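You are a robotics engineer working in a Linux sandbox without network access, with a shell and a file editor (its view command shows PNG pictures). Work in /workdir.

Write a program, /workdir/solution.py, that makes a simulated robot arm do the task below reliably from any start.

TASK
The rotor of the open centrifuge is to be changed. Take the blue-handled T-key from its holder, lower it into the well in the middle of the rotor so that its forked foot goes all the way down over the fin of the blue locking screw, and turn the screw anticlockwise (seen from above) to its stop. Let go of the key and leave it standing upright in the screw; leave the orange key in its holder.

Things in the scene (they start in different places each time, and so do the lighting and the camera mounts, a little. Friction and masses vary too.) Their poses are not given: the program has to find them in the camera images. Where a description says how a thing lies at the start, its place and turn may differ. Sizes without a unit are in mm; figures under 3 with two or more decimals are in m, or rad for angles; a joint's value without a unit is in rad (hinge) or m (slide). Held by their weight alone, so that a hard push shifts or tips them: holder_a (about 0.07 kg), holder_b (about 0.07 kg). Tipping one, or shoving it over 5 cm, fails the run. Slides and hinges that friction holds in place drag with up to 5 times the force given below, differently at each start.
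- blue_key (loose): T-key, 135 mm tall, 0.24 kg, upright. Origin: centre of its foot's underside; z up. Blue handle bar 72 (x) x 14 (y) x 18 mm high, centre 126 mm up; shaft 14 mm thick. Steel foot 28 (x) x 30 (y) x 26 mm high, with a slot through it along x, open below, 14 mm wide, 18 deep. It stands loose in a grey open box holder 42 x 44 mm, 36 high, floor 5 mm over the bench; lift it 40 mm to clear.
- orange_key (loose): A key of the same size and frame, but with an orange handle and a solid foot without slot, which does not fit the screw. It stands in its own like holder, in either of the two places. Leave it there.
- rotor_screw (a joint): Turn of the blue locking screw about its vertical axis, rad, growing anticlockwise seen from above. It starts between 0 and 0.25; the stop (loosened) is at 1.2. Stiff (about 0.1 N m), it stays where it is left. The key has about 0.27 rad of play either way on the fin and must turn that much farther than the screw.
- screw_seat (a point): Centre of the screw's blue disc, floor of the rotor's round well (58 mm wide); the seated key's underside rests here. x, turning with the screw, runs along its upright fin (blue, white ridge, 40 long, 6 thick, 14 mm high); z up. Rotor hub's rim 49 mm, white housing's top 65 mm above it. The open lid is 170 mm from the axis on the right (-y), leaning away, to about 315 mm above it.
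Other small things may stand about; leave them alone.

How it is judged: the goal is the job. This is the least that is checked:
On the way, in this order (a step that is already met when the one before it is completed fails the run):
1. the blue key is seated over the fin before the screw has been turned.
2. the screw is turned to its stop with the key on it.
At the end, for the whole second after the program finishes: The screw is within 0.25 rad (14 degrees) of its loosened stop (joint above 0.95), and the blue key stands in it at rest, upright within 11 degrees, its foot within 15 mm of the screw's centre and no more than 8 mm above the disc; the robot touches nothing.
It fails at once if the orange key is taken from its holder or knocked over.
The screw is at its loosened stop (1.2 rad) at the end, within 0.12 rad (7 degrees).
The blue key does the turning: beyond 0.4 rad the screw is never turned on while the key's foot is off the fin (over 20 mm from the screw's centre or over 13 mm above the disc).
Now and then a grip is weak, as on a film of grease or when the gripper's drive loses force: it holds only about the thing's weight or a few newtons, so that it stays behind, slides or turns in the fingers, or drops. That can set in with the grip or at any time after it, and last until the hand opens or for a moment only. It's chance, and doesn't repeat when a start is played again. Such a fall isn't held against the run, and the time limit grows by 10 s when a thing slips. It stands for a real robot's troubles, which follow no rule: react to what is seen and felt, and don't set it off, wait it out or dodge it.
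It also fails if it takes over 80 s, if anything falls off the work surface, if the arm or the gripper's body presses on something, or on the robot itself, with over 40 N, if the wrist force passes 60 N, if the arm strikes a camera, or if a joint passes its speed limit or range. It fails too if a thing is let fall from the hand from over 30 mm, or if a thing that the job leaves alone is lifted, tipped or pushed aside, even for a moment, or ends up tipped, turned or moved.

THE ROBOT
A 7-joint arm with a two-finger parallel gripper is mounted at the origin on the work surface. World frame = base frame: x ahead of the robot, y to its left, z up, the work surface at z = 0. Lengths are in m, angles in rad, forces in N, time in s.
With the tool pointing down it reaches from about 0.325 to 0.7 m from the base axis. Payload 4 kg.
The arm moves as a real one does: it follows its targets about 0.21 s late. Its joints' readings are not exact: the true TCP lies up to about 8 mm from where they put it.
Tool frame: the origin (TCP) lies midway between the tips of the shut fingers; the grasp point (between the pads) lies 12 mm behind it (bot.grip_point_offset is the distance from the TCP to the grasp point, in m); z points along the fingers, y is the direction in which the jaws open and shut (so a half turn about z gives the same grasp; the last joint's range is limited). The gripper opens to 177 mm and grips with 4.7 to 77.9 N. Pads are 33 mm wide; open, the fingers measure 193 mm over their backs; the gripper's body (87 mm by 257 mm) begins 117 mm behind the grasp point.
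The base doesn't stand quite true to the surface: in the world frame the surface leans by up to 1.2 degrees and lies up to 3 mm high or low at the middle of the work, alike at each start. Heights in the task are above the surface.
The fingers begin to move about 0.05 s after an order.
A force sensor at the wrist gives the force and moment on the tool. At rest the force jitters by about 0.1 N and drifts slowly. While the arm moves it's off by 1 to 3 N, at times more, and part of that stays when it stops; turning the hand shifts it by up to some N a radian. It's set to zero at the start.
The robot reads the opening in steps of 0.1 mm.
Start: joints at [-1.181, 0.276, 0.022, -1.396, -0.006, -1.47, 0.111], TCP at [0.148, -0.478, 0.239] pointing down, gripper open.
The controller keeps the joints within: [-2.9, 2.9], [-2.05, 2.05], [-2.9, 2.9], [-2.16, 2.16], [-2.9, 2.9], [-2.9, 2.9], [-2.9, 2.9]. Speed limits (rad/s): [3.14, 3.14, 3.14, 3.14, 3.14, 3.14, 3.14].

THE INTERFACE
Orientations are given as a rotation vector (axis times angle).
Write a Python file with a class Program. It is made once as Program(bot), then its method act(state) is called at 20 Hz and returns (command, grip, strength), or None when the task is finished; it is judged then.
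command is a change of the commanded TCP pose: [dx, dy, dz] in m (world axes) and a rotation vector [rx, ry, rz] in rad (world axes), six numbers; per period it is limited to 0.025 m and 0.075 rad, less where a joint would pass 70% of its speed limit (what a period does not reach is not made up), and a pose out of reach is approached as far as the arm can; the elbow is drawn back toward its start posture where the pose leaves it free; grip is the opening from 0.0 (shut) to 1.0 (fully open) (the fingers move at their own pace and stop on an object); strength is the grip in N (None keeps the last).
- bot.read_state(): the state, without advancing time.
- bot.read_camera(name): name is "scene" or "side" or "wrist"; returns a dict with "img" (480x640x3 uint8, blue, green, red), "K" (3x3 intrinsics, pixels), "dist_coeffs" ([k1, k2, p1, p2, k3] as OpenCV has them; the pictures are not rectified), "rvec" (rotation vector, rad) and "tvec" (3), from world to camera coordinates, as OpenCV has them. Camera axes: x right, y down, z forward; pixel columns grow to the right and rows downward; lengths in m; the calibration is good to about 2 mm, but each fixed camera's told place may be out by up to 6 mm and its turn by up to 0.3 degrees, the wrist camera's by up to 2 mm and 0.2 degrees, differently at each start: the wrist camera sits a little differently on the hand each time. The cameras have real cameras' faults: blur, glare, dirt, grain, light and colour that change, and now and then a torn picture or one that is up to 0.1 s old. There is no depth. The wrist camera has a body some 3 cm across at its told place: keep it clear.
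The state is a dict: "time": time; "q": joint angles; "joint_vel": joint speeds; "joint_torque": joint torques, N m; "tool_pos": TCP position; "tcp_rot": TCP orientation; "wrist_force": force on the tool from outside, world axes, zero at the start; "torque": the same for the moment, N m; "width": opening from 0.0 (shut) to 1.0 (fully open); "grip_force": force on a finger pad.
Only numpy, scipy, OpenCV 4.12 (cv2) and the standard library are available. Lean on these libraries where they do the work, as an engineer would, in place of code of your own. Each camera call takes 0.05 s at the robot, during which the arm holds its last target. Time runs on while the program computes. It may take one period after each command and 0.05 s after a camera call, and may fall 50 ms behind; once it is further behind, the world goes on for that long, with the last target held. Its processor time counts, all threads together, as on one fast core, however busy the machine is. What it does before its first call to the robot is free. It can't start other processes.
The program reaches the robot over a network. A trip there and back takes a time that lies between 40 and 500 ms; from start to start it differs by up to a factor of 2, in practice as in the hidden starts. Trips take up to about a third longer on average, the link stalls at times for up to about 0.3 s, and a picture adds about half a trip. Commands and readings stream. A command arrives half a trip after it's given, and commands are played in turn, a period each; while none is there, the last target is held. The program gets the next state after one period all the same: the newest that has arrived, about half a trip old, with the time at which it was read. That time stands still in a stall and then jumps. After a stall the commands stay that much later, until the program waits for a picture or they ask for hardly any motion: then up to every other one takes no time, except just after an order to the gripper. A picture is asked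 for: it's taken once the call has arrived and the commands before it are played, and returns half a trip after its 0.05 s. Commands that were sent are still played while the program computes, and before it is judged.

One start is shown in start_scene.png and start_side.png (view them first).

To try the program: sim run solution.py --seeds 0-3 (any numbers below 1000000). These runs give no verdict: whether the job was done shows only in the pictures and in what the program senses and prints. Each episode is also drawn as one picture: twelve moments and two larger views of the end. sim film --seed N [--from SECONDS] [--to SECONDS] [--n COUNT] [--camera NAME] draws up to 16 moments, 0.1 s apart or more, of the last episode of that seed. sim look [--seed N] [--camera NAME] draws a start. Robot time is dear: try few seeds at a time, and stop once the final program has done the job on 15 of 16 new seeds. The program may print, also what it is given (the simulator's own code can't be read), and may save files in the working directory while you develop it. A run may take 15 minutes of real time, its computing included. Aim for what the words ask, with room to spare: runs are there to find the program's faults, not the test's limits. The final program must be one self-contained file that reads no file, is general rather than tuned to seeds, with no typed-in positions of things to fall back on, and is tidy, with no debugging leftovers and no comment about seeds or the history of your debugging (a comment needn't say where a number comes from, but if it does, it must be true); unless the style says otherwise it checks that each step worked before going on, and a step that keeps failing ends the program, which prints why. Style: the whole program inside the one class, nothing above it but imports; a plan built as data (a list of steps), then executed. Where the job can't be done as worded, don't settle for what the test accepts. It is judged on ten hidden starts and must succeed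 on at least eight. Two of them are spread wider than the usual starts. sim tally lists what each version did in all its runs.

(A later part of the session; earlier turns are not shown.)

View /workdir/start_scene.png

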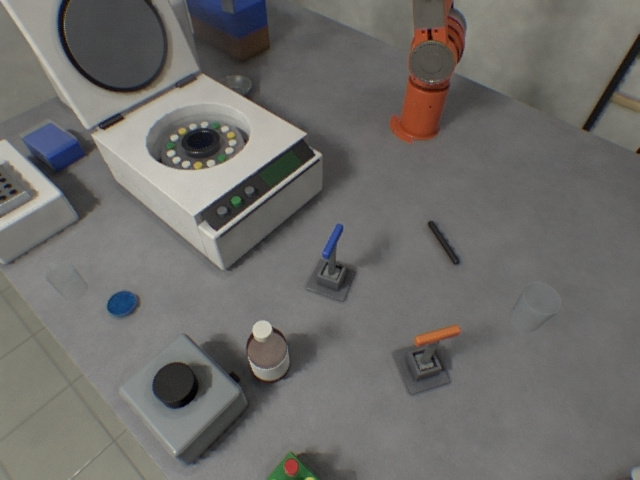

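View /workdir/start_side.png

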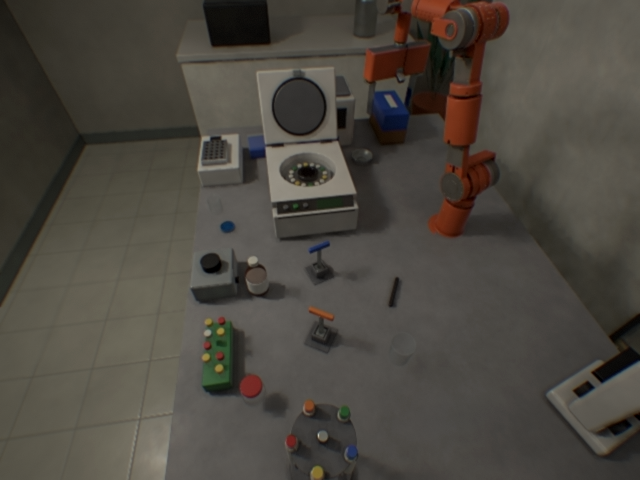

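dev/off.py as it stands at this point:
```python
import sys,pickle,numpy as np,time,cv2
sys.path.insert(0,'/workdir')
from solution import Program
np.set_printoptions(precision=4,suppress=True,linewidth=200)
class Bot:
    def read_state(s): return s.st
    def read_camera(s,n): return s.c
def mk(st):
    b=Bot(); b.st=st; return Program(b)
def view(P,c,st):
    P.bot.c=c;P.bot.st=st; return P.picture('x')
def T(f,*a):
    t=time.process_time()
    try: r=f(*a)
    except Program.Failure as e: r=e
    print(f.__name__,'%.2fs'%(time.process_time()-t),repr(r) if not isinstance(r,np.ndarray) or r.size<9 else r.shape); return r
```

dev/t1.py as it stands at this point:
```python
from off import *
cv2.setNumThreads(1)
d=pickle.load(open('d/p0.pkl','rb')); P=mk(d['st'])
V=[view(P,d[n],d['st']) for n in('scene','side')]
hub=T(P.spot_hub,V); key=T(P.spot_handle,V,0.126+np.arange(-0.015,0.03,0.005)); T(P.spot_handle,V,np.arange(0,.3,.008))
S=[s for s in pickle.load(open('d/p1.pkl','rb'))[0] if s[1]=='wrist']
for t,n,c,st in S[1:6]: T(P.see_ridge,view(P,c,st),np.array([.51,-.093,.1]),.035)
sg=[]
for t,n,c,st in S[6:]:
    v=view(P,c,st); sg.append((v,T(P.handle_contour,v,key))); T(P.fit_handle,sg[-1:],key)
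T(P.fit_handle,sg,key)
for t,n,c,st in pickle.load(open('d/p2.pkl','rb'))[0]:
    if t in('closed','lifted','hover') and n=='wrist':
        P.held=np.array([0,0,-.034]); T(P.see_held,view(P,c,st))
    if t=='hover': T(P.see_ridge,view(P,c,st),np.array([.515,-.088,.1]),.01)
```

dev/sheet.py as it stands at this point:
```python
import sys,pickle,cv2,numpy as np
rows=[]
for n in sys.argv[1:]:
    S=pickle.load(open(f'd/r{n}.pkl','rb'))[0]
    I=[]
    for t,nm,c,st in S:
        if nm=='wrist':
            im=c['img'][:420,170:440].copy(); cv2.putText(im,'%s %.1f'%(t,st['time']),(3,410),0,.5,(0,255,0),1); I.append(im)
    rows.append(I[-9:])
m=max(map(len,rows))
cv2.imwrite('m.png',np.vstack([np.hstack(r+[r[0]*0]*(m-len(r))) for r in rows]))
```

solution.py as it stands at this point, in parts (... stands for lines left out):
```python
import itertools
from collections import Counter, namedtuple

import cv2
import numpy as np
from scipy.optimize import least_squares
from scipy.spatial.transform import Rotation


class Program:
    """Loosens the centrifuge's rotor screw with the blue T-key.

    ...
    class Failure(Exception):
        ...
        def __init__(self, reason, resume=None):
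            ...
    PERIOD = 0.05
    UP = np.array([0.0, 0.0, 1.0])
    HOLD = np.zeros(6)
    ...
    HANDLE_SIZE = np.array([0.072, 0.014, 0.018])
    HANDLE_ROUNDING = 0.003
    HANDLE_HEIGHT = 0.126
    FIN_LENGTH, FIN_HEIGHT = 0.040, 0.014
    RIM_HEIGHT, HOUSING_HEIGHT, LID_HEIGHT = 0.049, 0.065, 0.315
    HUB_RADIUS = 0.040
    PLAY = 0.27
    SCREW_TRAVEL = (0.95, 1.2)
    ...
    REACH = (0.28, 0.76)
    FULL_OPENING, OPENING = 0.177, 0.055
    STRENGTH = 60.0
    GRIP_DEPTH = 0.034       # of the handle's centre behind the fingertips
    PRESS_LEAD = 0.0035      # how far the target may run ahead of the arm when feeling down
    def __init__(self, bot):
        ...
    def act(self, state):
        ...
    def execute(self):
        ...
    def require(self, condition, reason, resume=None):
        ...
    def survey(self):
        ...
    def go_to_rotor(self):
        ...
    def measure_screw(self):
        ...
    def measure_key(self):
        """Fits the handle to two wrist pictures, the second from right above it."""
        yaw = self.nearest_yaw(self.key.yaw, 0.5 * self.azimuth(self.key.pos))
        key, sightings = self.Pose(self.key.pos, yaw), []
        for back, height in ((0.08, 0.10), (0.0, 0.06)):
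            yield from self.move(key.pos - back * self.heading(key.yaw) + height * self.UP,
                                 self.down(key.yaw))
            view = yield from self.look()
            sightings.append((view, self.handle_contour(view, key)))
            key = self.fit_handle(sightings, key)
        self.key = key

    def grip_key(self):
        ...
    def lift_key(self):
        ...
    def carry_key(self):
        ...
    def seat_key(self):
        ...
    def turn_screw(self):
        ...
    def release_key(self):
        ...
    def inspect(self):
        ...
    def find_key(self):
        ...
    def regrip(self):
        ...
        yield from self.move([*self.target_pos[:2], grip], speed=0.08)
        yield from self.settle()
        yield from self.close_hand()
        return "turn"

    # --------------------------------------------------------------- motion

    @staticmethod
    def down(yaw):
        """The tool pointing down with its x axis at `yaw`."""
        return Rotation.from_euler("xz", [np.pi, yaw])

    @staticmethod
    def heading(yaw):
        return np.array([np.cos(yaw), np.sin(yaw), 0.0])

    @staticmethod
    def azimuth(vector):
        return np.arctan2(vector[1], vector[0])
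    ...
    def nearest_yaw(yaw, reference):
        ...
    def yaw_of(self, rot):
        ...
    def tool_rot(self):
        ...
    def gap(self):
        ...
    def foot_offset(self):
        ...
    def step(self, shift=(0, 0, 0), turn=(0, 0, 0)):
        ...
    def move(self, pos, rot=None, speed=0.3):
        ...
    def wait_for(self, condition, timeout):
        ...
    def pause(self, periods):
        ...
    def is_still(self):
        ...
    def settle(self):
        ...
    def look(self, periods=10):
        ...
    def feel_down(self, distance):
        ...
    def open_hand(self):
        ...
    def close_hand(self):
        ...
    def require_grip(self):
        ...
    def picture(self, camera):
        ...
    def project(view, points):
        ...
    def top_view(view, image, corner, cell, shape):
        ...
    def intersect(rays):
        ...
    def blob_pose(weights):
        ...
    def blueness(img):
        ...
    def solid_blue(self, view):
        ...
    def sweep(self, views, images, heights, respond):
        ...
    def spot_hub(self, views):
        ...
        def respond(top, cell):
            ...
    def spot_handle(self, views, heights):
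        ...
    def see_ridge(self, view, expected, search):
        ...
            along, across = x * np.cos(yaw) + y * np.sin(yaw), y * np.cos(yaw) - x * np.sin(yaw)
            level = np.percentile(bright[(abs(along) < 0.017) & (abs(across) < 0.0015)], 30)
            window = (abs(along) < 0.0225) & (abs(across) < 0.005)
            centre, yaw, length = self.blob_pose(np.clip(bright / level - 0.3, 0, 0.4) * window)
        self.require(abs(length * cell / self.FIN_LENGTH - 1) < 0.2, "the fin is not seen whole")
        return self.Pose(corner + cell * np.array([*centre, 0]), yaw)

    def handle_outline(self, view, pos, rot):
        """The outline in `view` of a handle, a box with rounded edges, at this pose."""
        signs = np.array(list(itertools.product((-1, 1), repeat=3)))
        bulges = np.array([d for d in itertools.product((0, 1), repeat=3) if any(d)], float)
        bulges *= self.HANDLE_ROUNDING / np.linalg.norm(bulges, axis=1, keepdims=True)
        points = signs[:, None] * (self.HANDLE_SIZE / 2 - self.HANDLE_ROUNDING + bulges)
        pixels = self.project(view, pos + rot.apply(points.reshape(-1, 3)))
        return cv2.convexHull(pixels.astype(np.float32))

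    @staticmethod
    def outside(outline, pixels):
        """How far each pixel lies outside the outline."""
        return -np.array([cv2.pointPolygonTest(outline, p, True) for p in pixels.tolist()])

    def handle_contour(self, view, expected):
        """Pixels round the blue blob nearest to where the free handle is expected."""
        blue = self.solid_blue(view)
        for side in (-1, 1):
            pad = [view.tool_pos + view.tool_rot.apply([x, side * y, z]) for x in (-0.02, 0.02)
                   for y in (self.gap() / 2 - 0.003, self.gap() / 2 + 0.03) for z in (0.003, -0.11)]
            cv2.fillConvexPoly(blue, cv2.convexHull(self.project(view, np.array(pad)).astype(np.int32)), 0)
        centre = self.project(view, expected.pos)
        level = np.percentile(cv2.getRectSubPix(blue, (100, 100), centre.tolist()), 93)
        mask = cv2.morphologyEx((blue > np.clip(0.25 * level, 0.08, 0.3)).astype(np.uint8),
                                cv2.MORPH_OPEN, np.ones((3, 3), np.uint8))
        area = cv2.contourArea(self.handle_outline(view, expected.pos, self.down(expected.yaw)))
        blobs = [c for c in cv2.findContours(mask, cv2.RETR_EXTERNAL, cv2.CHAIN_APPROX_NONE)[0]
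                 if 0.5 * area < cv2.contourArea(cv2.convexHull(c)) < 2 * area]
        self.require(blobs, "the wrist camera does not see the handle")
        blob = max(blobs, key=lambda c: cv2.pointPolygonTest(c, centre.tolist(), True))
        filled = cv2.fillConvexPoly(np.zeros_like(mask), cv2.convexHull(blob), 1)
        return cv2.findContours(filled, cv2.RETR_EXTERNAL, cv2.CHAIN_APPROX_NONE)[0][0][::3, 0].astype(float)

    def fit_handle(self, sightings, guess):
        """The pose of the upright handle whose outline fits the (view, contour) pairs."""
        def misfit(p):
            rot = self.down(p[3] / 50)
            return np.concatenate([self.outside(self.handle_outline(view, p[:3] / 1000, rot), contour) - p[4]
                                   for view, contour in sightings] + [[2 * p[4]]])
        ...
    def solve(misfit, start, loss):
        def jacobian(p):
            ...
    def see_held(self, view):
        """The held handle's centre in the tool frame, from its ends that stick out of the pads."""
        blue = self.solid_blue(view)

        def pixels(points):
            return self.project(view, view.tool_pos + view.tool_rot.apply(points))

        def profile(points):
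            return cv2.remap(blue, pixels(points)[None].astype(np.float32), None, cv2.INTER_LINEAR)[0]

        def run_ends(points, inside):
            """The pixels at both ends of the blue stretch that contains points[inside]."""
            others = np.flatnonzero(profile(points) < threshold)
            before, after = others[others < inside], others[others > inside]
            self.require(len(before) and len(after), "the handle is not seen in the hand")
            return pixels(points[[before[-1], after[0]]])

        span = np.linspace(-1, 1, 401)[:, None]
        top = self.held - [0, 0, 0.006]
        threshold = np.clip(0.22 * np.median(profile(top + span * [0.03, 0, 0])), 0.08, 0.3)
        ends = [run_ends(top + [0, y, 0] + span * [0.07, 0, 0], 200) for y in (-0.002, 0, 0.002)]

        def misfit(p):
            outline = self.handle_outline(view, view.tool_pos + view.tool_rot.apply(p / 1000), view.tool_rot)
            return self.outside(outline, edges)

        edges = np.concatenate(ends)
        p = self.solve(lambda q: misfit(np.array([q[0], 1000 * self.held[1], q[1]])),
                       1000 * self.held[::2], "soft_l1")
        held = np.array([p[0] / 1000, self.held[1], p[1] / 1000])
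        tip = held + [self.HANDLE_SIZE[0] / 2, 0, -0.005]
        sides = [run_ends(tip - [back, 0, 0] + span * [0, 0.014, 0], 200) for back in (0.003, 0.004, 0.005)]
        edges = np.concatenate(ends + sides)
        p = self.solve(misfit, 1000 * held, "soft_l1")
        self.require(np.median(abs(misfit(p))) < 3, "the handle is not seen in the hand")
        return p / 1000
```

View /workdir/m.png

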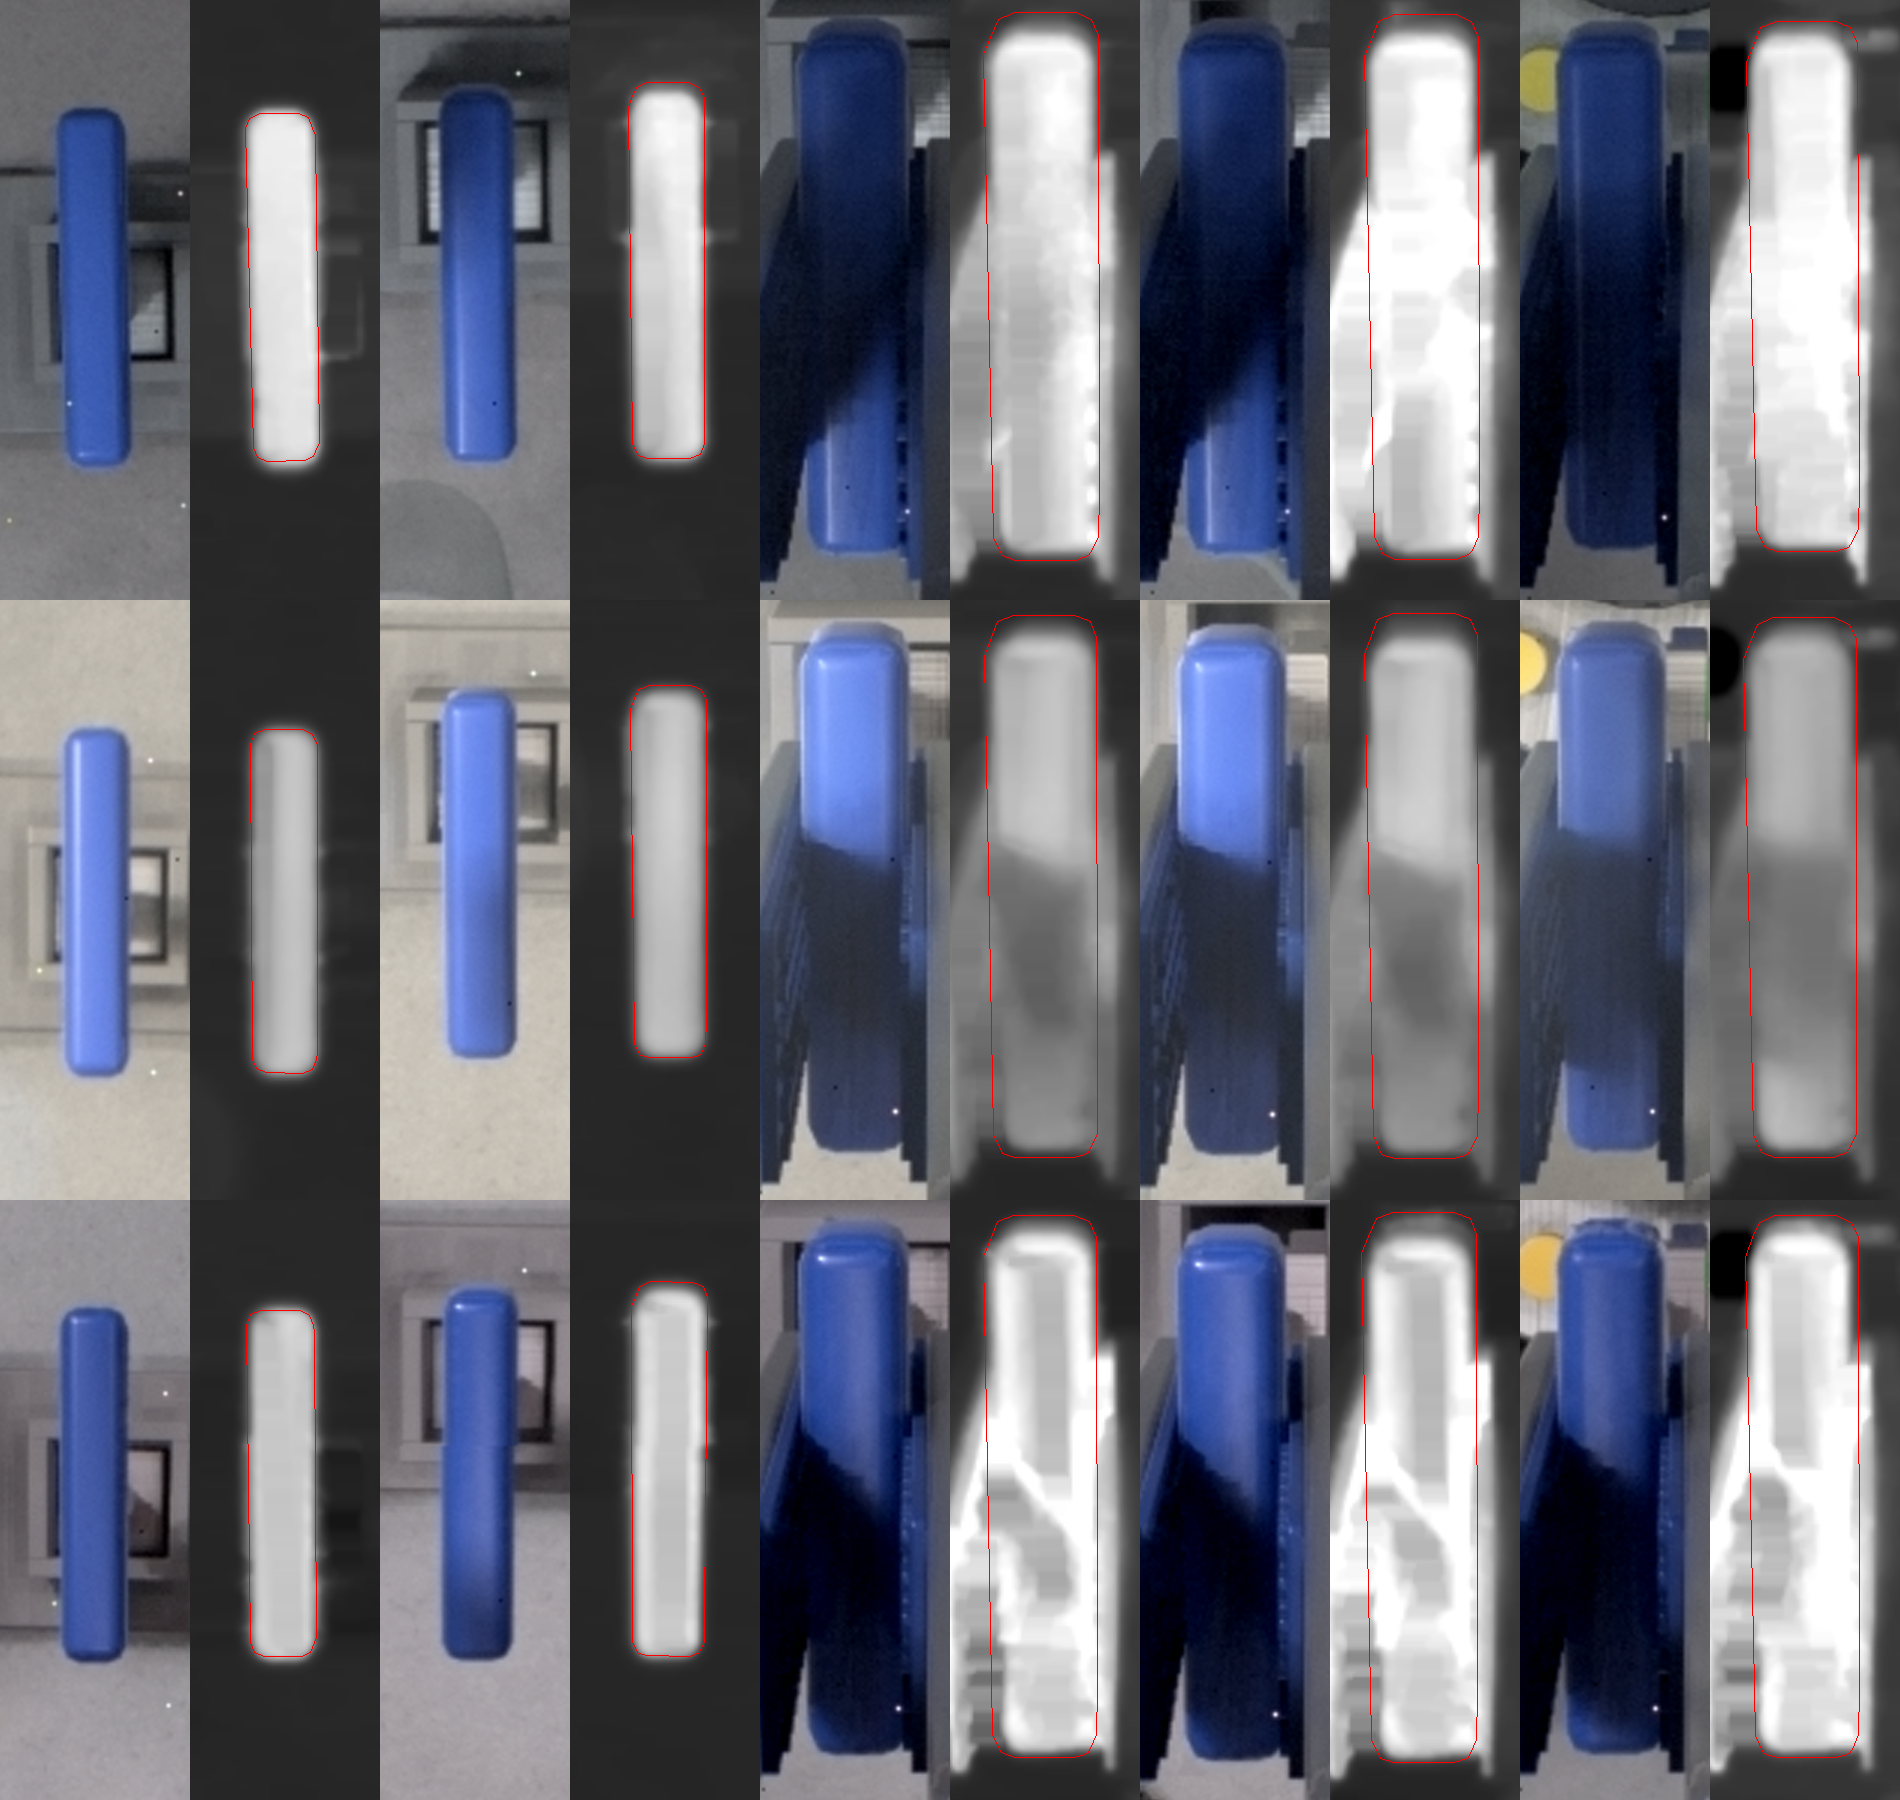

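```bash
cd /workdir; python3 - <<'E'
s=open('solution.py').read()
def rep(a,b,n=1):
    global s
    assert s.count(a)==n,(a,s.count(a)); s=s.replace(a,b)
a=s.index('    def handle_outline'); b=s.index('    @staticmethod\n    def outside')
s=s[:a]+'''    def handle_outline(self, view, pos, rot):
        """The outline in `view` of the handle's rounded top; its flanks look pale from above.

        `rot` has x along the bar and z down the shaft.
        """
        inner = self.HANDLE_SIZE / 2 - self.HANDLE_ROUNDING
        points = [(inner + self.HANDLE_ROUNDING * self.heading(angle)) * [sx, sy, -1]
                  for sx in (-1, 1) for sy in (-1, 1) for angle in np.linspace(0, np.pi / 2, 4)]
        return cv2.convexHull(self.project(view, pos + rot.apply(points)).astype(np.float32))

'''+s[b:]
rep("np.clip(0.25 * level, 0.08, 0.3)","max(0.42 * level, 0.08)")
a=s.index('        def profile(points)'); b=s.index('        span = np.linspace(-1, 1, 401)')
s=s[:a]+'''        def profile(points):
            return cv2.remap(blue, pixels(points)[None].astype(np.float32), None, cv2.INTER_LINEAR)[0]

        def edge(start, reach):
            """The pixel where the blue falls off on the way from `start` by `reach`."""
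            points = start + np.arange(0, 1, 0.0002 / np.linalg.norm(reach))[:, None] * reach
            values = gaussian_filter1d(profile(points), 2, mode="nearest")
            end = np.argmax(values < threshold)
            self.require(end > 0, "the handle is not seen in the hand")
            first = max(end - 20, 0)
            return pixels(points[first + np.argmin(np.gradient(values)[first:end + 4])])

'''+s[b:]
a=s.index('        span = np.linspace(-1, 1, 401)')
s=s[:a]+'''        def fit(edges, start, axes):
            """Moves the handle from `start` along `axes` until its outline meets the edges."""
            def misfit(p):
                centre = view.tool_pos + view.tool_rot.apply(start + p @ axes / 1000)
                return self.outside(self.handle_outline(view, centre, view.tool_rot), np.array(edges))

            p = self.solve(misfit, np.zeros(len(axes)), "soft_l1")
            self.require(np.median(abs(misfit(p))) < 3, "the handle is not seen in the hand")
            return start + p @ axes / 1000

        x, y, z = np.eye(3)
        top = self.held - 0.006 * z
        threshold = np.clip(0.25 * np.median(profile(top + np.linspace(-0.03, 0.03, 30)[:, None] * x)), 0.08, 0.3)
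        ends = [edge(top + across * y, along * x) for across in (-0.002, 0, 0.002) for along in (-0.06, 0.07)]
        held = fit(ends, self.held, np.array([x, z]))
        tip = held + self.HANDLE_SIZE[0] / 2 * x - 0.006 * z
        sides = [edge(tip - back * x, across * y) for back in (0.004, 0.006, 0.008) for across in (-0.014, 0.014)]
        return fit(ends + sides, held, np.eye(3))
'''
rep("from scipy.optimize","from scipy.ndimage import gaussian_filter1d\nfrom scipy.optimize")
rep("import itertools\n","")
open('solution.py','w').write(s)
E
cat > dev/t4.py <<'E'
from off import *
for n in sys.argv[1:]:
    S,L,C=pickle.load(open(f'd/r{n}.pkl','rb')); P=mk(S[0][3]); sg=[]; print(n)
    F=[(i,r) for i,nm,r in C if nm=='fit_handle'][-2:]
    for i,r in F:
        v=view(P,*S[i][2:]); k=P.Pose(*r); sg.append((v,P.handle_contour(v,k)))
        print('  single',P.fit_handle(sg[-1:],k).pos*1000)
    k=P.fit_handle(sg,k); print('  both',k.pos*1000,k.yaw)
    for i,(t,nm,c,st) in enumerate(S):
        if t in('grip','lift','carry') and nm=='wrist':
            v=view(P,c,st); P.held=np.array([0,0,-.034])
            if t=='grip': print('  expect',v.tool_rot.inv().apply(k.pos-v.tool_pos)*1000)
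            try: print('  ',t,P.see_held(v)*1000)
            except P.Failure as e: print(t,e)
    Z=[l[1]['tool_pos'][2] for l in L if l[0]=='seat']
    if Z: print('  contact z',min(Z)*1000,'ridge',[r[0][2]*1000 for i,nm,r in C if nm=='see_ridge'][-1])
E
python3 dev/t4.py 2189904 2189817 2189759; python3 dev/t1.py | tail -12
```

```text
2189904
  single [392.2148 470.2822 124.7654]
  single [392.0618 470.0057 133.4196]
  both [391.8229 469.8384 131.8929] 0.3703823536006434
  expect [  3.2776   0.2737 -33.6787]
   grip [  4.0719  -1.1205 -36.6586]
   lift [  4.0027  -1.1211 -36.3061]
   carry [  3.7347  -0.7962 -33.2963]
  contact z 175.7727785419562 ridge 97.64726548100668
2189817
  single [416.2584 432.9415 127.8541]
  single [416.6575 433.4554 134.2405]
  both [416.2554 433.2265 132.5544] -0.07753312720712285
  expect [  2.9526  -1.0828 -33.193 ]
   grip [  3.6833   0.6275 -35.3639]
   lift [  3.5359   0.6826 -34.9753]
   carry [  4.5818   0.5541 -38.5825]
  contact z 173.7969111649339 ridge 93.61747738480852
2189759
  single [436.0474 222.5054 124.2698]
  single [435.7875 222.8058 132.3824]
  both [435.6409 222.5528 131.2677] -0.032682133614544334
  expect [  2.7855  -0.8597 -33.8886]
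   grip [  3.9484  -0.0433 -37.0046]
   lift [  3.8929   0.1779 -36.7643]
   carry [  4.8806   1.0128 -40.4237]
  contact z 172.66232840795553 ridge 92.96723739529536
see_ridge 0.02s Pose(pos=array([ 0.5139, -0.0874,  0.1   ]), yaw=np.float64(-0.031629632402899226))
handle_contour 0.00s (76, 2)
fit_handle 0.02s Pose(pos=array([0.4068, 0.3114, 0.1234]), yaw=np.float64(0.5074005096017318))
handle_contour 0.00s (92, 2)
fit_handle 0.02s Pose(pos=array([0.4082, 0.3121, 0.1341]), yaw=np.float64(0.4977685038408158))
handle_contour 0.01s (103, 2)
fit_handle 0.02s Pose(pos=array([0.4084, 0.3118, 0.129 ]), yaw=np.float64(0.5044634474507647))
fit_handle 0.05s Pose(pos=array([0.4079, 0.3117, 0.1315]), yaw=np.float64(0.5025288246539786))
see_held 0.02s array([-0.0012,  0.0003, -0.0351])
see_held 0.02s array([-0.0013,  0.0009, -0.0339])
see_held 0.02s array([-0.0019, -0.0005, -0.0336])
see_ridge 0.09s Pose(pos=array([ 0.5144, -0.0883,  0.1   ]), yaw=np.float64(-0.0322225009720253))
```

```bash
cd /workdir; cat > dev/lg.py <<'E'
import sys,pickle,numpy as np
from scipy.spatial.transform import Rotation as R
np.set_printoptions(precision=2,suppress=True,linewidth=200)
S,L,C=pickle.load(open(f'd/r{sys.argv[1]}.pkl','rb')); a,b,k=float(sys.argv[2]),float(sys.argv[3]),int(sys.argv[4])
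for t,st,p,y in [l for l in L if a<=l[1]['time']<=b][::k]:
    e=R.from_rotvec(st['tcp_rot']).as_euler('xyz')
    print('%.2f %-6s'%(st['time'],t[-6:]),(p*1000).round(1),((st['tool_pos']-p)*1000).round(1),'%.3f %.3f'%(y,e[2]),'v%.3f'%abs(st['joint_vel']).max(),st['wrist_force'].round(1),st['torque'],'%.1f %.1f'%(st['width']*177,st['grip_force']))
E
python3 dev/lg.py 2189759 8.5 36 5
```

```text
8.52 re key [357.7 218.  231. ] [ 34.6 -85.3   5.2] -0.010 -0.018 v0.750 [ 0.3 -0.   0.2] [ 0.06  0.03 -0.  ] 55.1 0.0
8.78 re key [357.7 218.  231. ] [  8.9 -26.3   2.5] -0.010 -0.019 v0.436 [-1.8  1.1 -0.6] [ 0.07  0.04 -0.01] 55.1 0.0
9.47 re key [359.5 218.2 229.9] [-4.8 -1.7  1.2] -0.010 -0.015 v0.067 [-1.5 -0.2 -0.4] [ 0.01  0.02 -0.  ] 55.1 0.0
9.72 re key [402.2 220.7 203.9] [-47.4  -4.1  27.3] -0.014 -0.014 v0.008 [-1.3 -0.1 -0.3] [ 0.01  0.01 -0.01] 55.1 0.0
9.97 re key [436.1 222.8 183.2] [-73.   -5.9  43. ] -0.018 -0.014 v0.243 [-1.7 -0.3 -0.7] [ 0.02  0.07 -0.  ] 55.1 0.0
10.20 re key [436.1 222.8 183.2] [-38.6  -2.5  21.8] -0.018 -0.016 v0.410 [-1.5  0.2 -0.3] [ 0.01  0.   -0.  ] 55.1 0.0
10.47 re key [436.1 222.8 183.2] [-5.8 -3.5  2.5] -0.018 -0.026 v0.098 [-1.  -0.5 -0.9] [-0.02 -0.04 -0.01] 55.1 0.0
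11.08 grip   [435.9 222.8 163.3] [-2.5 -1.1 20.3] -0.020 -0.021 v0.011 [-1.1  0.1 -0.5] [ 0.01  0.01 -0.  ] 55.1 0.0
11.36 grip   [435.5 222.7 124.4] [-1.6 -1.  58.6] -0.024 -0.022 v0.041 [-1.4  0.1 -0.3] [0.01 0.02 0.  ] 55.1 0.0
11.62 grip   [435.3 222.7  98.1] [-1.  -0.6 65.9] -0.027 -0.023 v0.313 [-0.8  0.  -0.2] [ 0.01  0.02 -0.  ] 55.1 0.0
11.87 grip   [435.3 222.7  97.1] [-1.7 -0.8 31.1] -0.028 -0.027 v0.357 [ 0.   0.5 -1.2] [ 0.01  0.01 -0.  ] 55.1 0.0
12.12 grip   [435.3 222.7  97.1] [-2.5 -1.1  5.7] -0.028 -0.030 v0.125 [-1.   0.2 -0.4] [0.01 0.01 0.  ] 55.1 0.0
12.36 grip   [435.3 222.7  97.1] [-2.5 -1.2  1.1] -0.028 -0.032 v0.049 [-1.1 -0.1 -0.4] [ 0.01  0.01 -0.  ] 55.1 0.0
12.61 grip   [435.3 222.7  97.1] [-3.1 -1.6  0.1] -0.028 -0.031 v0.044 [-1.1  0.2 -0.6] [ 0.02  0.01 -0.  ] 55.1 0.0
12.85 grip   [435.3 222.7  97.1] [-4.  -2.2 -0.7] -0.028 -0.031 v0.039 [-1.4 -0.  -0.4] [0.02 0.02 0.  ] 55.1 0.0
13.12 grip   [435.3 222.7  97.1] [-3.2 -1.7 -0.1] -0.028 -0.031 v0.036 [-1.4  0.1 -0.5] [0.02 0.01 0.  ] 55.1 0.0
13.36 grip   [435.3 222.7  97.1] [-2.9 -1.4  0.2] -0.028 -0.031 v0.033 [-1.2  0.1 -0.5] [ 0.02  0.01 -0.  ] 55.1 0.0
13.61 grip   [435.3 222.7  97.1] [-2.8 -1.4  0.3] -0.028 -0.031 v0.028 [-1.2  0.1 -0.7] [ 0.02  0.01 -0.  ] 53.6 0.0
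13.86 grip   [435.3 222.7  97.1] [-2.4 -0.9  0.2] -0.028 -0.032 v0.033 [-1.8  0.  -0.1] [-0.02 -0.02 -0.01] 13.1 60.0
14.11 grip   [435.3 222.7  97.1] [-2.3 -1.   0.2] -0.028 -0.031 v0.024 [-1.4  0.3 -1. ] [0.08 0.08 0.  ] 13.1 60.0
14.79 lift   [432.9 221.7 110.3] [ -0.1  -0.2 -13. ] -0.031 -0.031 v0.004 [-1.1  0.7 -2.2] [ 0.17 -0.09  0.  ] 13.1 60.0
15.04 lift   [432.9 221.7 134.4] [ -1.   -0.8 -36.5] -0.031 -0.031 v0.065 [-1.8 -0.3 -3.6] [ 0.07  0.05 -0.  ] 13.1 60.0
15.29 lift   [432.9 221.7 147.4] [ -0.8  -0.8 -35.9] -0.031 -0.031 v0.210 [-1.8 -0.5 -3.2] [ 0.02  0.03 -0.  ] 13.1 60.0
15.55 lift   [432.9 221.7 147.4] [ -0.2  -0.3 -12. ] -0.031 -0.031 v0.189 [-0.7  0.  -3.2] [ 0.02  0.03 -0.  ] 13.1 60.0
15.78 lift   [432.9 221.7 147.4] [-0.3 -0.4 -1.7] -0.031 -0.031 v0.043 [-0.7 -0.1 -2.9] [ 0.02  0.03 -0.01] 13.1 60.0
16.45 carry  [432.7 221.5 165.6] [ -0.2  -0.2 -18. ] -0.031 -0.031 v0.002 [-1.2 -0.2 -2.8] [ 0.02  0.03 -0.  ] 13.1 60.0
16.69 carry  [432.7 221.5 206.3] [ -0.4  -0.3 -57.4] -0.031 -0.031 v0.083 [-1.5 -0.5 -3.6] [0.01 0.03 0.  ] 13.1 60.0
16.95 carry  [432.7 221.5 249.1] [ -0.2  -0.2 -79. ] -0.031 -0.032 v0.329 [-1.4  0.7 -3.1] [ 0.02  0.03 -0.  ] 13.1 60.0
17.20 carry  [432.7 221.5 273.4] [ -0.1  -0.1 -63.8] -0.031 -0.032 v0.444 [-0.7  0.4 -3.4] [ 0.02  0.03 -0.  ] 13.1 60.0
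17.45 carry  [434.6 212.2 274.2] [ -2.3   9.9 -24.5] -0.029 -0.031 v0.349 [-1.  -0.2 -3.6] [0.01 0.03 0.  ] 13.1 60.0
17.71 carry  [441.7 177.8 274.2] [-9.5 43.8 -3.3] -0.022 -0.031 v0.081 [-0.7  0.8 -2.2] [ 0.06  0.03 -0.  ] 13.1 60.0
17.95 carry  [452.7 124.3 274.2] [-16.6  85.5   0.7] -0.009 -0.025 v0.234 [-1.8  0.7 -3.3] [ 0.1   0.05 -0.  ] 13.1 60.0
18.20 carry  [466.3  58.3 274.2] [-22.8 114.4   1.5] 0.005 -0.018 v0.449 [-0.8 -0.2 -3.2] [0.08 0.04 0.  ] 13.1 60.0
18.45 carry  [481.1 -13.7 274.2] [-26.4 132.6   1.6] 0.021 -0.004 v0.606 [-1.2  0.9 -2.5] [0.03 0.03 0.  ] 13.1 60.0
18.68 carry  [495.7 -85.  274.2] [-31.5 144.1   1.7] 0.037 0.012 v0.698 [-1.7  0.8 -3.7] [ 0.05  0.03 -0.  ] 13.1 60.0
18.93 carry  [ 508.9 -149.   274.2] [-29.8 137.9   1.9] 0.052 0.030 v0.716 [-1.1  0.  -2.3] [ 0.02  0.03 -0.  ] 13.1 60.0
19.19 carry  [ 519.2 -199.2  274.2] [-25.3 115.6   2.1] 0.063 0.046 v0.615 [-1.5 -0.5 -2.9] [0.   0.03 0.  ] 13.1 60.0
19.44 carry  [ 525.3 -229.   274.2] [-19.6  79.9   2.4] 0.070 0.056 v0.502 [-2.1 -0.6 -2.8] [-0.02  0.01 -0.01] 13.1 60.0
19.70 carry  [ 526.4 -234.3  274.2] [-11.1  33.5   2.2] 0.071 0.065 v0.337 [-0.3 -0.1 -2.8] [-0.03  0.01 -0.  ] 13.1 60.0
19.96 carry  [ 526.4 -234.3  274.2] [-3.3  5.6  1.1] 0.071 0.069 v0.135 [-2.  -0.5 -2.7] [-0.05  0.01 -0.  ] 13.1 60.0
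20.68 carry  [ 529.9 -234.   274.2] [-3.3  1.  -0.4] 0.071 0.074 v0.018 [-1.5 -0.2 -2.9] [ 0.01  0.02 -0.01] 13.1 60.0
20.93 carry  [ 555.8 -231.3  274.2] [-29.2  -3.   -0.7] 0.069 0.072 v0.008 [-0.9 -0.  -3.1] [0.02 0.04 0.  ] 13.1 60.0
21.18 carry  [ 573.5 -229.5  274.2] [-39.4  -4.5   1.5] 0.068 0.070 v0.263 [-1.   0.4 -2.5] [0.01 0.1  0.  ] 13.1 60.0
21.43 seat   [ 573.5 -229.5  262.9] [-14.8  -1.5  12.2] 0.068 0.070 v0.336 [-1.1  1.3 -2.9] [ 0.09 -0.04 -0.  ] 13.1 60.0
21.68 seat   [ 573.5 -229.5  237.1] [-1.2 -0.3 36.6] 0.068 0.069 v0.047 [-1.2 -0.  -2.5] [ 0.02 -0.01 -0.01] 13.1 60.0
21.92 seat   [ 573.5 -229.5  208.9] [-0.3 -0.3 53.3] 0.068 0.068 v0.247 [-1.4  0.5 -2.4] [ 0.03  0.01 -0.01] 13.1 60.0
22.18 seat   [ 573.5 -229.5  190.3] [ 0.1  0.  43.9] 0.068 0.069 v0.304 [-1.2 -0.3 -2.9] [ 0.02  0.01 -0.01] 13.1 60.0
22.41 seat   [ 573.5 -229.5  188.3] [-0.1 -0.4 22.2] 0.068 0.068 v0.258 [-1.7  0.4 -2.7] [ 0.03  0.02 -0.  ] 13.1 60.0
22.68 seat   [ 573.5 -229.5  188.3] [-0.2 -0.2  4.4] 0.068 0.068 v0.087 [-1.2 -0.2 -2.7] [ 0.04  0.02 -0.  ] 13.1 60.0
22.93 seat   [ 573.5 -229.5  188.3] [-0.2  0.   0.7] 0.068 0.067 v0.033 [-0.9  0.2 -2.6] [ 0.03  0.02 -0.01] 13.1 60.0
23.18 seat   [ 573.5 -229.5  188.3] [-0.2 -0.1 -0.2] 0.068 0.068 v0.025 [-1.1  0.  -2.9] [ 0.02  0.02 -0.  ] 13.1 60.0
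23.43 seat   [ 573.5 -229.5  188.3] [-0.2 -0.2 -0.3] 0.068 0.068 v0.019 [-0.8  0.  -3.2] [ 0.02  0.02 -0.  ] 13.1 60.0
23.67 seat   [ 573.5 -229.5  188.3] [-0.2 -0.2 -0.1] 0.068 0.068 v0.018 [-1.   0.1 -3.2] [ 0.02  0.02 -0.  ] 13.1 60.0
23.91 seat   [ 573.5 -229.5  188.3] [-0.1 -0.2  0. ] 0.068 0.068 v0.017 [-1.   0.2 -3. ] [ 0.02  0.01 -0.  ] 13.1 60.0
24.18 seat   [ 573.5 -229.5  186.1] [-0.1 -0.2  2.3] 0.068 0.068 v0.014 [-1.2  0.2 -3.1] [ 0.02  0.02 -0.01] 13.1 60.0
24.43 seat   [ 573.5 -229.5  184.8] [-0.2 -0.2  3.5] 0.068 0.068 v0.012 [-1.3  0.  -2.8] [ 0.03  0.01 -0.  ] 13.1 60.0
24.68 seat   [ 573.5 -229.5  182.6] [-0.2 -0.1  3.5] 0.068 0.068 v0.024 [-1.1 -0.1 -2.9] [ 0.03  0.03 -0.  ] 13.1 60.0
24.93 seat   [ 573.5 -229.5  181.3] [-0.2 -0.2  3.5] 0.068 0.068 v0.015 [-1.2  0.1 -3. ] [ 0.03  0.02 -0.  ] 13.1 60.0
25.18 seat   [ 573.5 -229.5  179.5] [-0.2 -0.2  3.5] 0.068 0.068 v0.017 [-1.3  0.3 -2.9] [ 0.02  0.02 -0.  ] 13.1 60.0
25.43 seat   [ 573.5 -229.5  178. ] [-0.2 -0.2  3.5] 0.068 0.068 v0.015 [-1.4  0.2 -2.8] [0.02 0.03 0.  ] 13.1 60.0
25.67 seat   [ 573.5 -229.5  176.5] [-0.2 -0.2  3.5] 0.068 0.068 v0.016 [-1.2 -0.2 -2.9] [ 0.03  0.02 -0.  ] 13.1 60.0
25.92 seat   [ 573.5 -229.5  175.1] [-0.1 -0.2  3.5] 0.068 0.068 v0.015 [-1.1 -0.  -2.7] [ 0.02  0.02 -0.01] 13.1 60.0
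26.18 seat   [ 573.5 -229.5  173.7] [-0.1 -0.2  3.5] 0.068 0.068 v0.016 [-0.9  0.3 -3. ] [0.02 0.03 0.  ] 13.1 60.0
26.42 seat   [ 573.5 -229.5  172.5] [-0.1 -0.2  3.5] 0.068 0.068 v0.014 [-1.   0.1 -3.1] [0.02 0.03 0.  ] 13.1 60.0
26.68 seat   [ 573.5 -229.5  171.1] [-0.1 -0.2  3.5] 0.068 0.068 v0.017 [-1.   0.2 -2.9] [0.03 0.02 0.  ] 13.1 60.0
26.91 seat   [ 573.5 -229.5  169.5] [-0.1 -0.2  3.5] 0.068 0.068 v0.006 [-1.4 -0.  -1.1] [0.11 0.09 0.  ] 13.1 60.0
27.18 seat   [ 573.5 -229.5  170.2] [-0.1 -0.3  2.6] 0.068 0.068 v0.006 [-3.2  1.1  9.4] [0.68 0.66 0.03] 13.1 60.0
27.43 seat   [ 573.5 -229.5  174.1] [-0.1 -0.4 -1.5] 0.068 0.068 v0.002 [-4.7  2.1 16.1] [1.03 1.05 0.04] 13.1 60.0
27.68 turn   [ 573.5 -229.5  174.3] [-0.  -0.4 -1.7] 0.068 0.068 v0.007 [-5.2  2.1 16.9] [1.09 1.22 0.05] 13.1 60.0
27.93 turn   [ 573.5 -229.5  174.3] [-0.1 -0.3 -1.5] 0.168 0.068 v0.006 [-2.4  0.3  7.7] [0.46 0.33 0.01] 13.1 60.0
28.18 turn   [ 573.5 -229.5  174.3] [ 0.  -0.4 -1.5] 0.293 0.078 v0.202 [-1.4  0.1  6.1] [ 0.3   0.13 -0.  ] 13.1 60.0
28.43 turn   [ 573.5 -229.5  174.3] [ 1.5 -1.1 -1.5] 0.418 0.169 v0.402 [-1.3  0.3  6.5] [ 0.21  0.07 -0.01] 13.1 60.0
28.65 turn   [ 573.5 -229.5  174.3] [ 2.5 -1.5 -1.4] 0.543 0.267 v0.464 [-1.3 -0.5  5.6] [ 0.12 -0.07 -0.01] 13.1 60.0
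28.93 turn   [ 573.5 -229.5  174.3] [ 3.3 -1.9 -1.4] 0.668 0.404 v0.472 [-1.2 -0.   5.7] [ 0.25 -0.25 -0.43] 13.1 60.0
29.18 turn   [ 573.5 -229.5  174.3] [ 3.4 -1.9 -1.4] 0.793 0.524 v0.475 [-0.7 -0.2  5.3] [ 0.19 -0.35 -0.43] 13.1 60.0
29.42 turn   [ 573.5 -229.5  174.3] [ 3.5 -1.9 -1.4] 0.918 0.645 v0.477 [ 0.1 -0.5  6.3] [ 0.16 -0.45 -0.43] 13.1 60.0
29.66 turn   [ 573.5 -229.5  174.3] [ 3.5 -1.9 -1.3] 1.043 0.766 v0.479 [-0.3 -0.8  5.1] [ 0.16 -0.51 -0.43] 13.1 60.0
29.92 turn   [ 573.5 -229.5  174.3] [ 3.6 -1.9 -1.3] 1.168 0.895 v0.481 [ 1.1 -1.4  5.8] [ 0.14 -0.54 -0.43] 13.1 60.0
30.18 turn   [ 573.5 -229.5  174.3] [ 3.7 -1.9 -1.3] 1.243 1.024 v0.482 [ 0.1 -1.2  6.1] [ 0.15 -0.57 -0.43] 13.1 60.0
30.43 turn   [ 573.5 -229.5  174.3] [ 3.7 -1.9 -1.2] 1.251 1.154 v0.470 [ 0.8 -1.8  5.4] [ 0.15 -0.58 -0.42] 13.1 60.0
30.67 turn   [ 573.5 -229.5  174.3] [ 3.8 -1.9 -1.2] 1.294 1.217 v0.111 [ 0.5 -0.9  6.1] [ 0.28 -0.68 -0.42] 13.1 60.0
30.91 turn   [ 573.5 -229.5  174.3] [ 3.6 -1.8 -1.2] 1.336 1.239 v0.136 [ 2.  -1.3  5.4] [ 0.19 -1.24 -0.41] 13.1 60.0
31.18 turn   [ 573.5 -229.5  174.3] [ 3.6 -1.7 -1.2] 1.379 1.280 v0.170 [ 2.9 -1.5  5.4] [ 0.1  -1.5  -0.42] 13.1 60.0
31.42 turn   [ 573.5 -229.5  174.3] [ 3.5 -1.6 -1.1] 1.421 1.324 v0.174 [ 3.9 -1.9  2.2] [-0.14 -1.86 -0.41] 13.1 60.0
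31.68 turn   [ 573.5 -229.5  174.3] [ 3.4 -1.5 -1. ] 1.463 1.368 v0.173 [ 5.1 -2.3 -0.3] [-0.35 -2.19 -0.41] 13.1 60.0
31.92 turn   [ 573.5 -229.5  174.3] [ 3.4 -1.5 -1. ] 1.506 1.409 v0.174 [ 6.2 -2.7 -3. ] [-0.5  -2.47 -0.41] 13.1 60.0
32.17 turn   [ 573.5 -229.5  174.3] [ 3.4 -1.4 -0.9] 1.548 1.453 v0.175 [ 5.9 -3.  -3.6] [-0.55 -2.53 -0.41] 13.1 60.0
32.42 turn   [ 573.5 -229.5  174.3] [ 3.4 -1.4 -0.9] 1.591 1.494 v0.173 [ 6.1 -3.3 -4.2] [-0.6 -2.6 -0.4] 13.1 60.0
32.68 turn   [ 573.5 -229.5  174.3] [ 3.4 -1.3 -0.9] 1.633 1.539 v0.173 [ 6.7 -3.4 -4.5] [-0.62 -2.63 -0.41] 13.1 60.1
32.90 turn   [ 573.5 -229.5  174.3] [ 3.4 -1.4 -0.9] 1.673 1.573 v0.157 [ 7.  -3.3 -5.2] [-0.58 -2.74 -0.76] 13.1 60.1
33.17 turn   [ 573.5 -229.5  174.3] [ 3.4 -1.4 -0.9] 1.643 1.615 v0.156 [ 6.7 -2.9 -5.4] [-0.44 -2.78 -1.35] 13.3 60.6
33.42 turn   [ 573.5 -229.5  174.3] [ 3.5 -1.8 -0.9] 1.468 1.649 v0.112 [ 7.5 -2.7 -5.3] [-0.28 -2.93 -1.81] 13.4 61.6
33.68 elease [ 573.5 -229.5  174.3] [ 3.4 -1.6 -0.9] 1.390 1.609 v0.418 [ 6.3 -2.3 -5.3] [-0.51 -2.54 -0.85] 13.2 60.3
33.92 elease [ 573.5 -229.5  174.3] [ 2.7 -1.3 -0.9] 1.390 1.470 v0.504 [ 2.1 -1.9 -1.8] [-0.16 -1.16 -0.04] 13.1 60.0
34.17 elease [ 573.5 -229.5  174.3] [ 1.6 -1.1 -0.9] 1.390 1.398 v0.077 [ 3.1 -2.5 -3.8] [-0.45 -1.5  -0.06] 13.1 60.0
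34.43 elease [ 573.5 -229.5  174.3] [ 1.5 -1.  -0.6] 1.390 1.388 v0.013 [ 3.3 -2.6 -4.1] [-0.56 -1.63 -0.07] 13.1 60.0
34.67 elease [ 573.5 -229.5  174.3] [ 1.5 -1.  -0.6] 1.390 1.387 v0.009 [ 3.4 -2.6 -4.2] [-0.57 -1.63 -0.07] 13.1 60.0
34.92 elease [ 573.5 -229.5  175.5] [-2.2 -0.  -1.6] 1.390 1.388 v0.010 [-1.3 -1.1 -0.3] [0.02 0.02 0.01] 50.6 0.0
35.17 elease [ 573.5 -229.5  208. ] [ -1.   -0.  -33.6] 1.390 1.389 v0.009 [-1.6 -1.1 -0.3] [0.01 0.02 0.01] 54.9 0.0
35.42 elease [ 573.5 -229.5  260.7] [ -0.1  -0.3 -82.8] 1.390 1.389 v0.164 [-1.7 -0.9 -0.6] [0.01 0.01 0.01] 55.1 0.0
35.67 elease [ 573.5 -229.5  299.9] [  0.3   0.8 -92.9] 1.390 1.390 v0.466 [-0.2 -1.6  0.1] [0.   0.02 0.  ] 55.1 0.0
35.93 nspect [ 573.5 -229.5  304.3] [  1.3   1.1 -44.6] 1.390 1.392 v0.578 [-2.  -0.1  0.6] [-0.    0.01  0.01] 55.1 0.0
```

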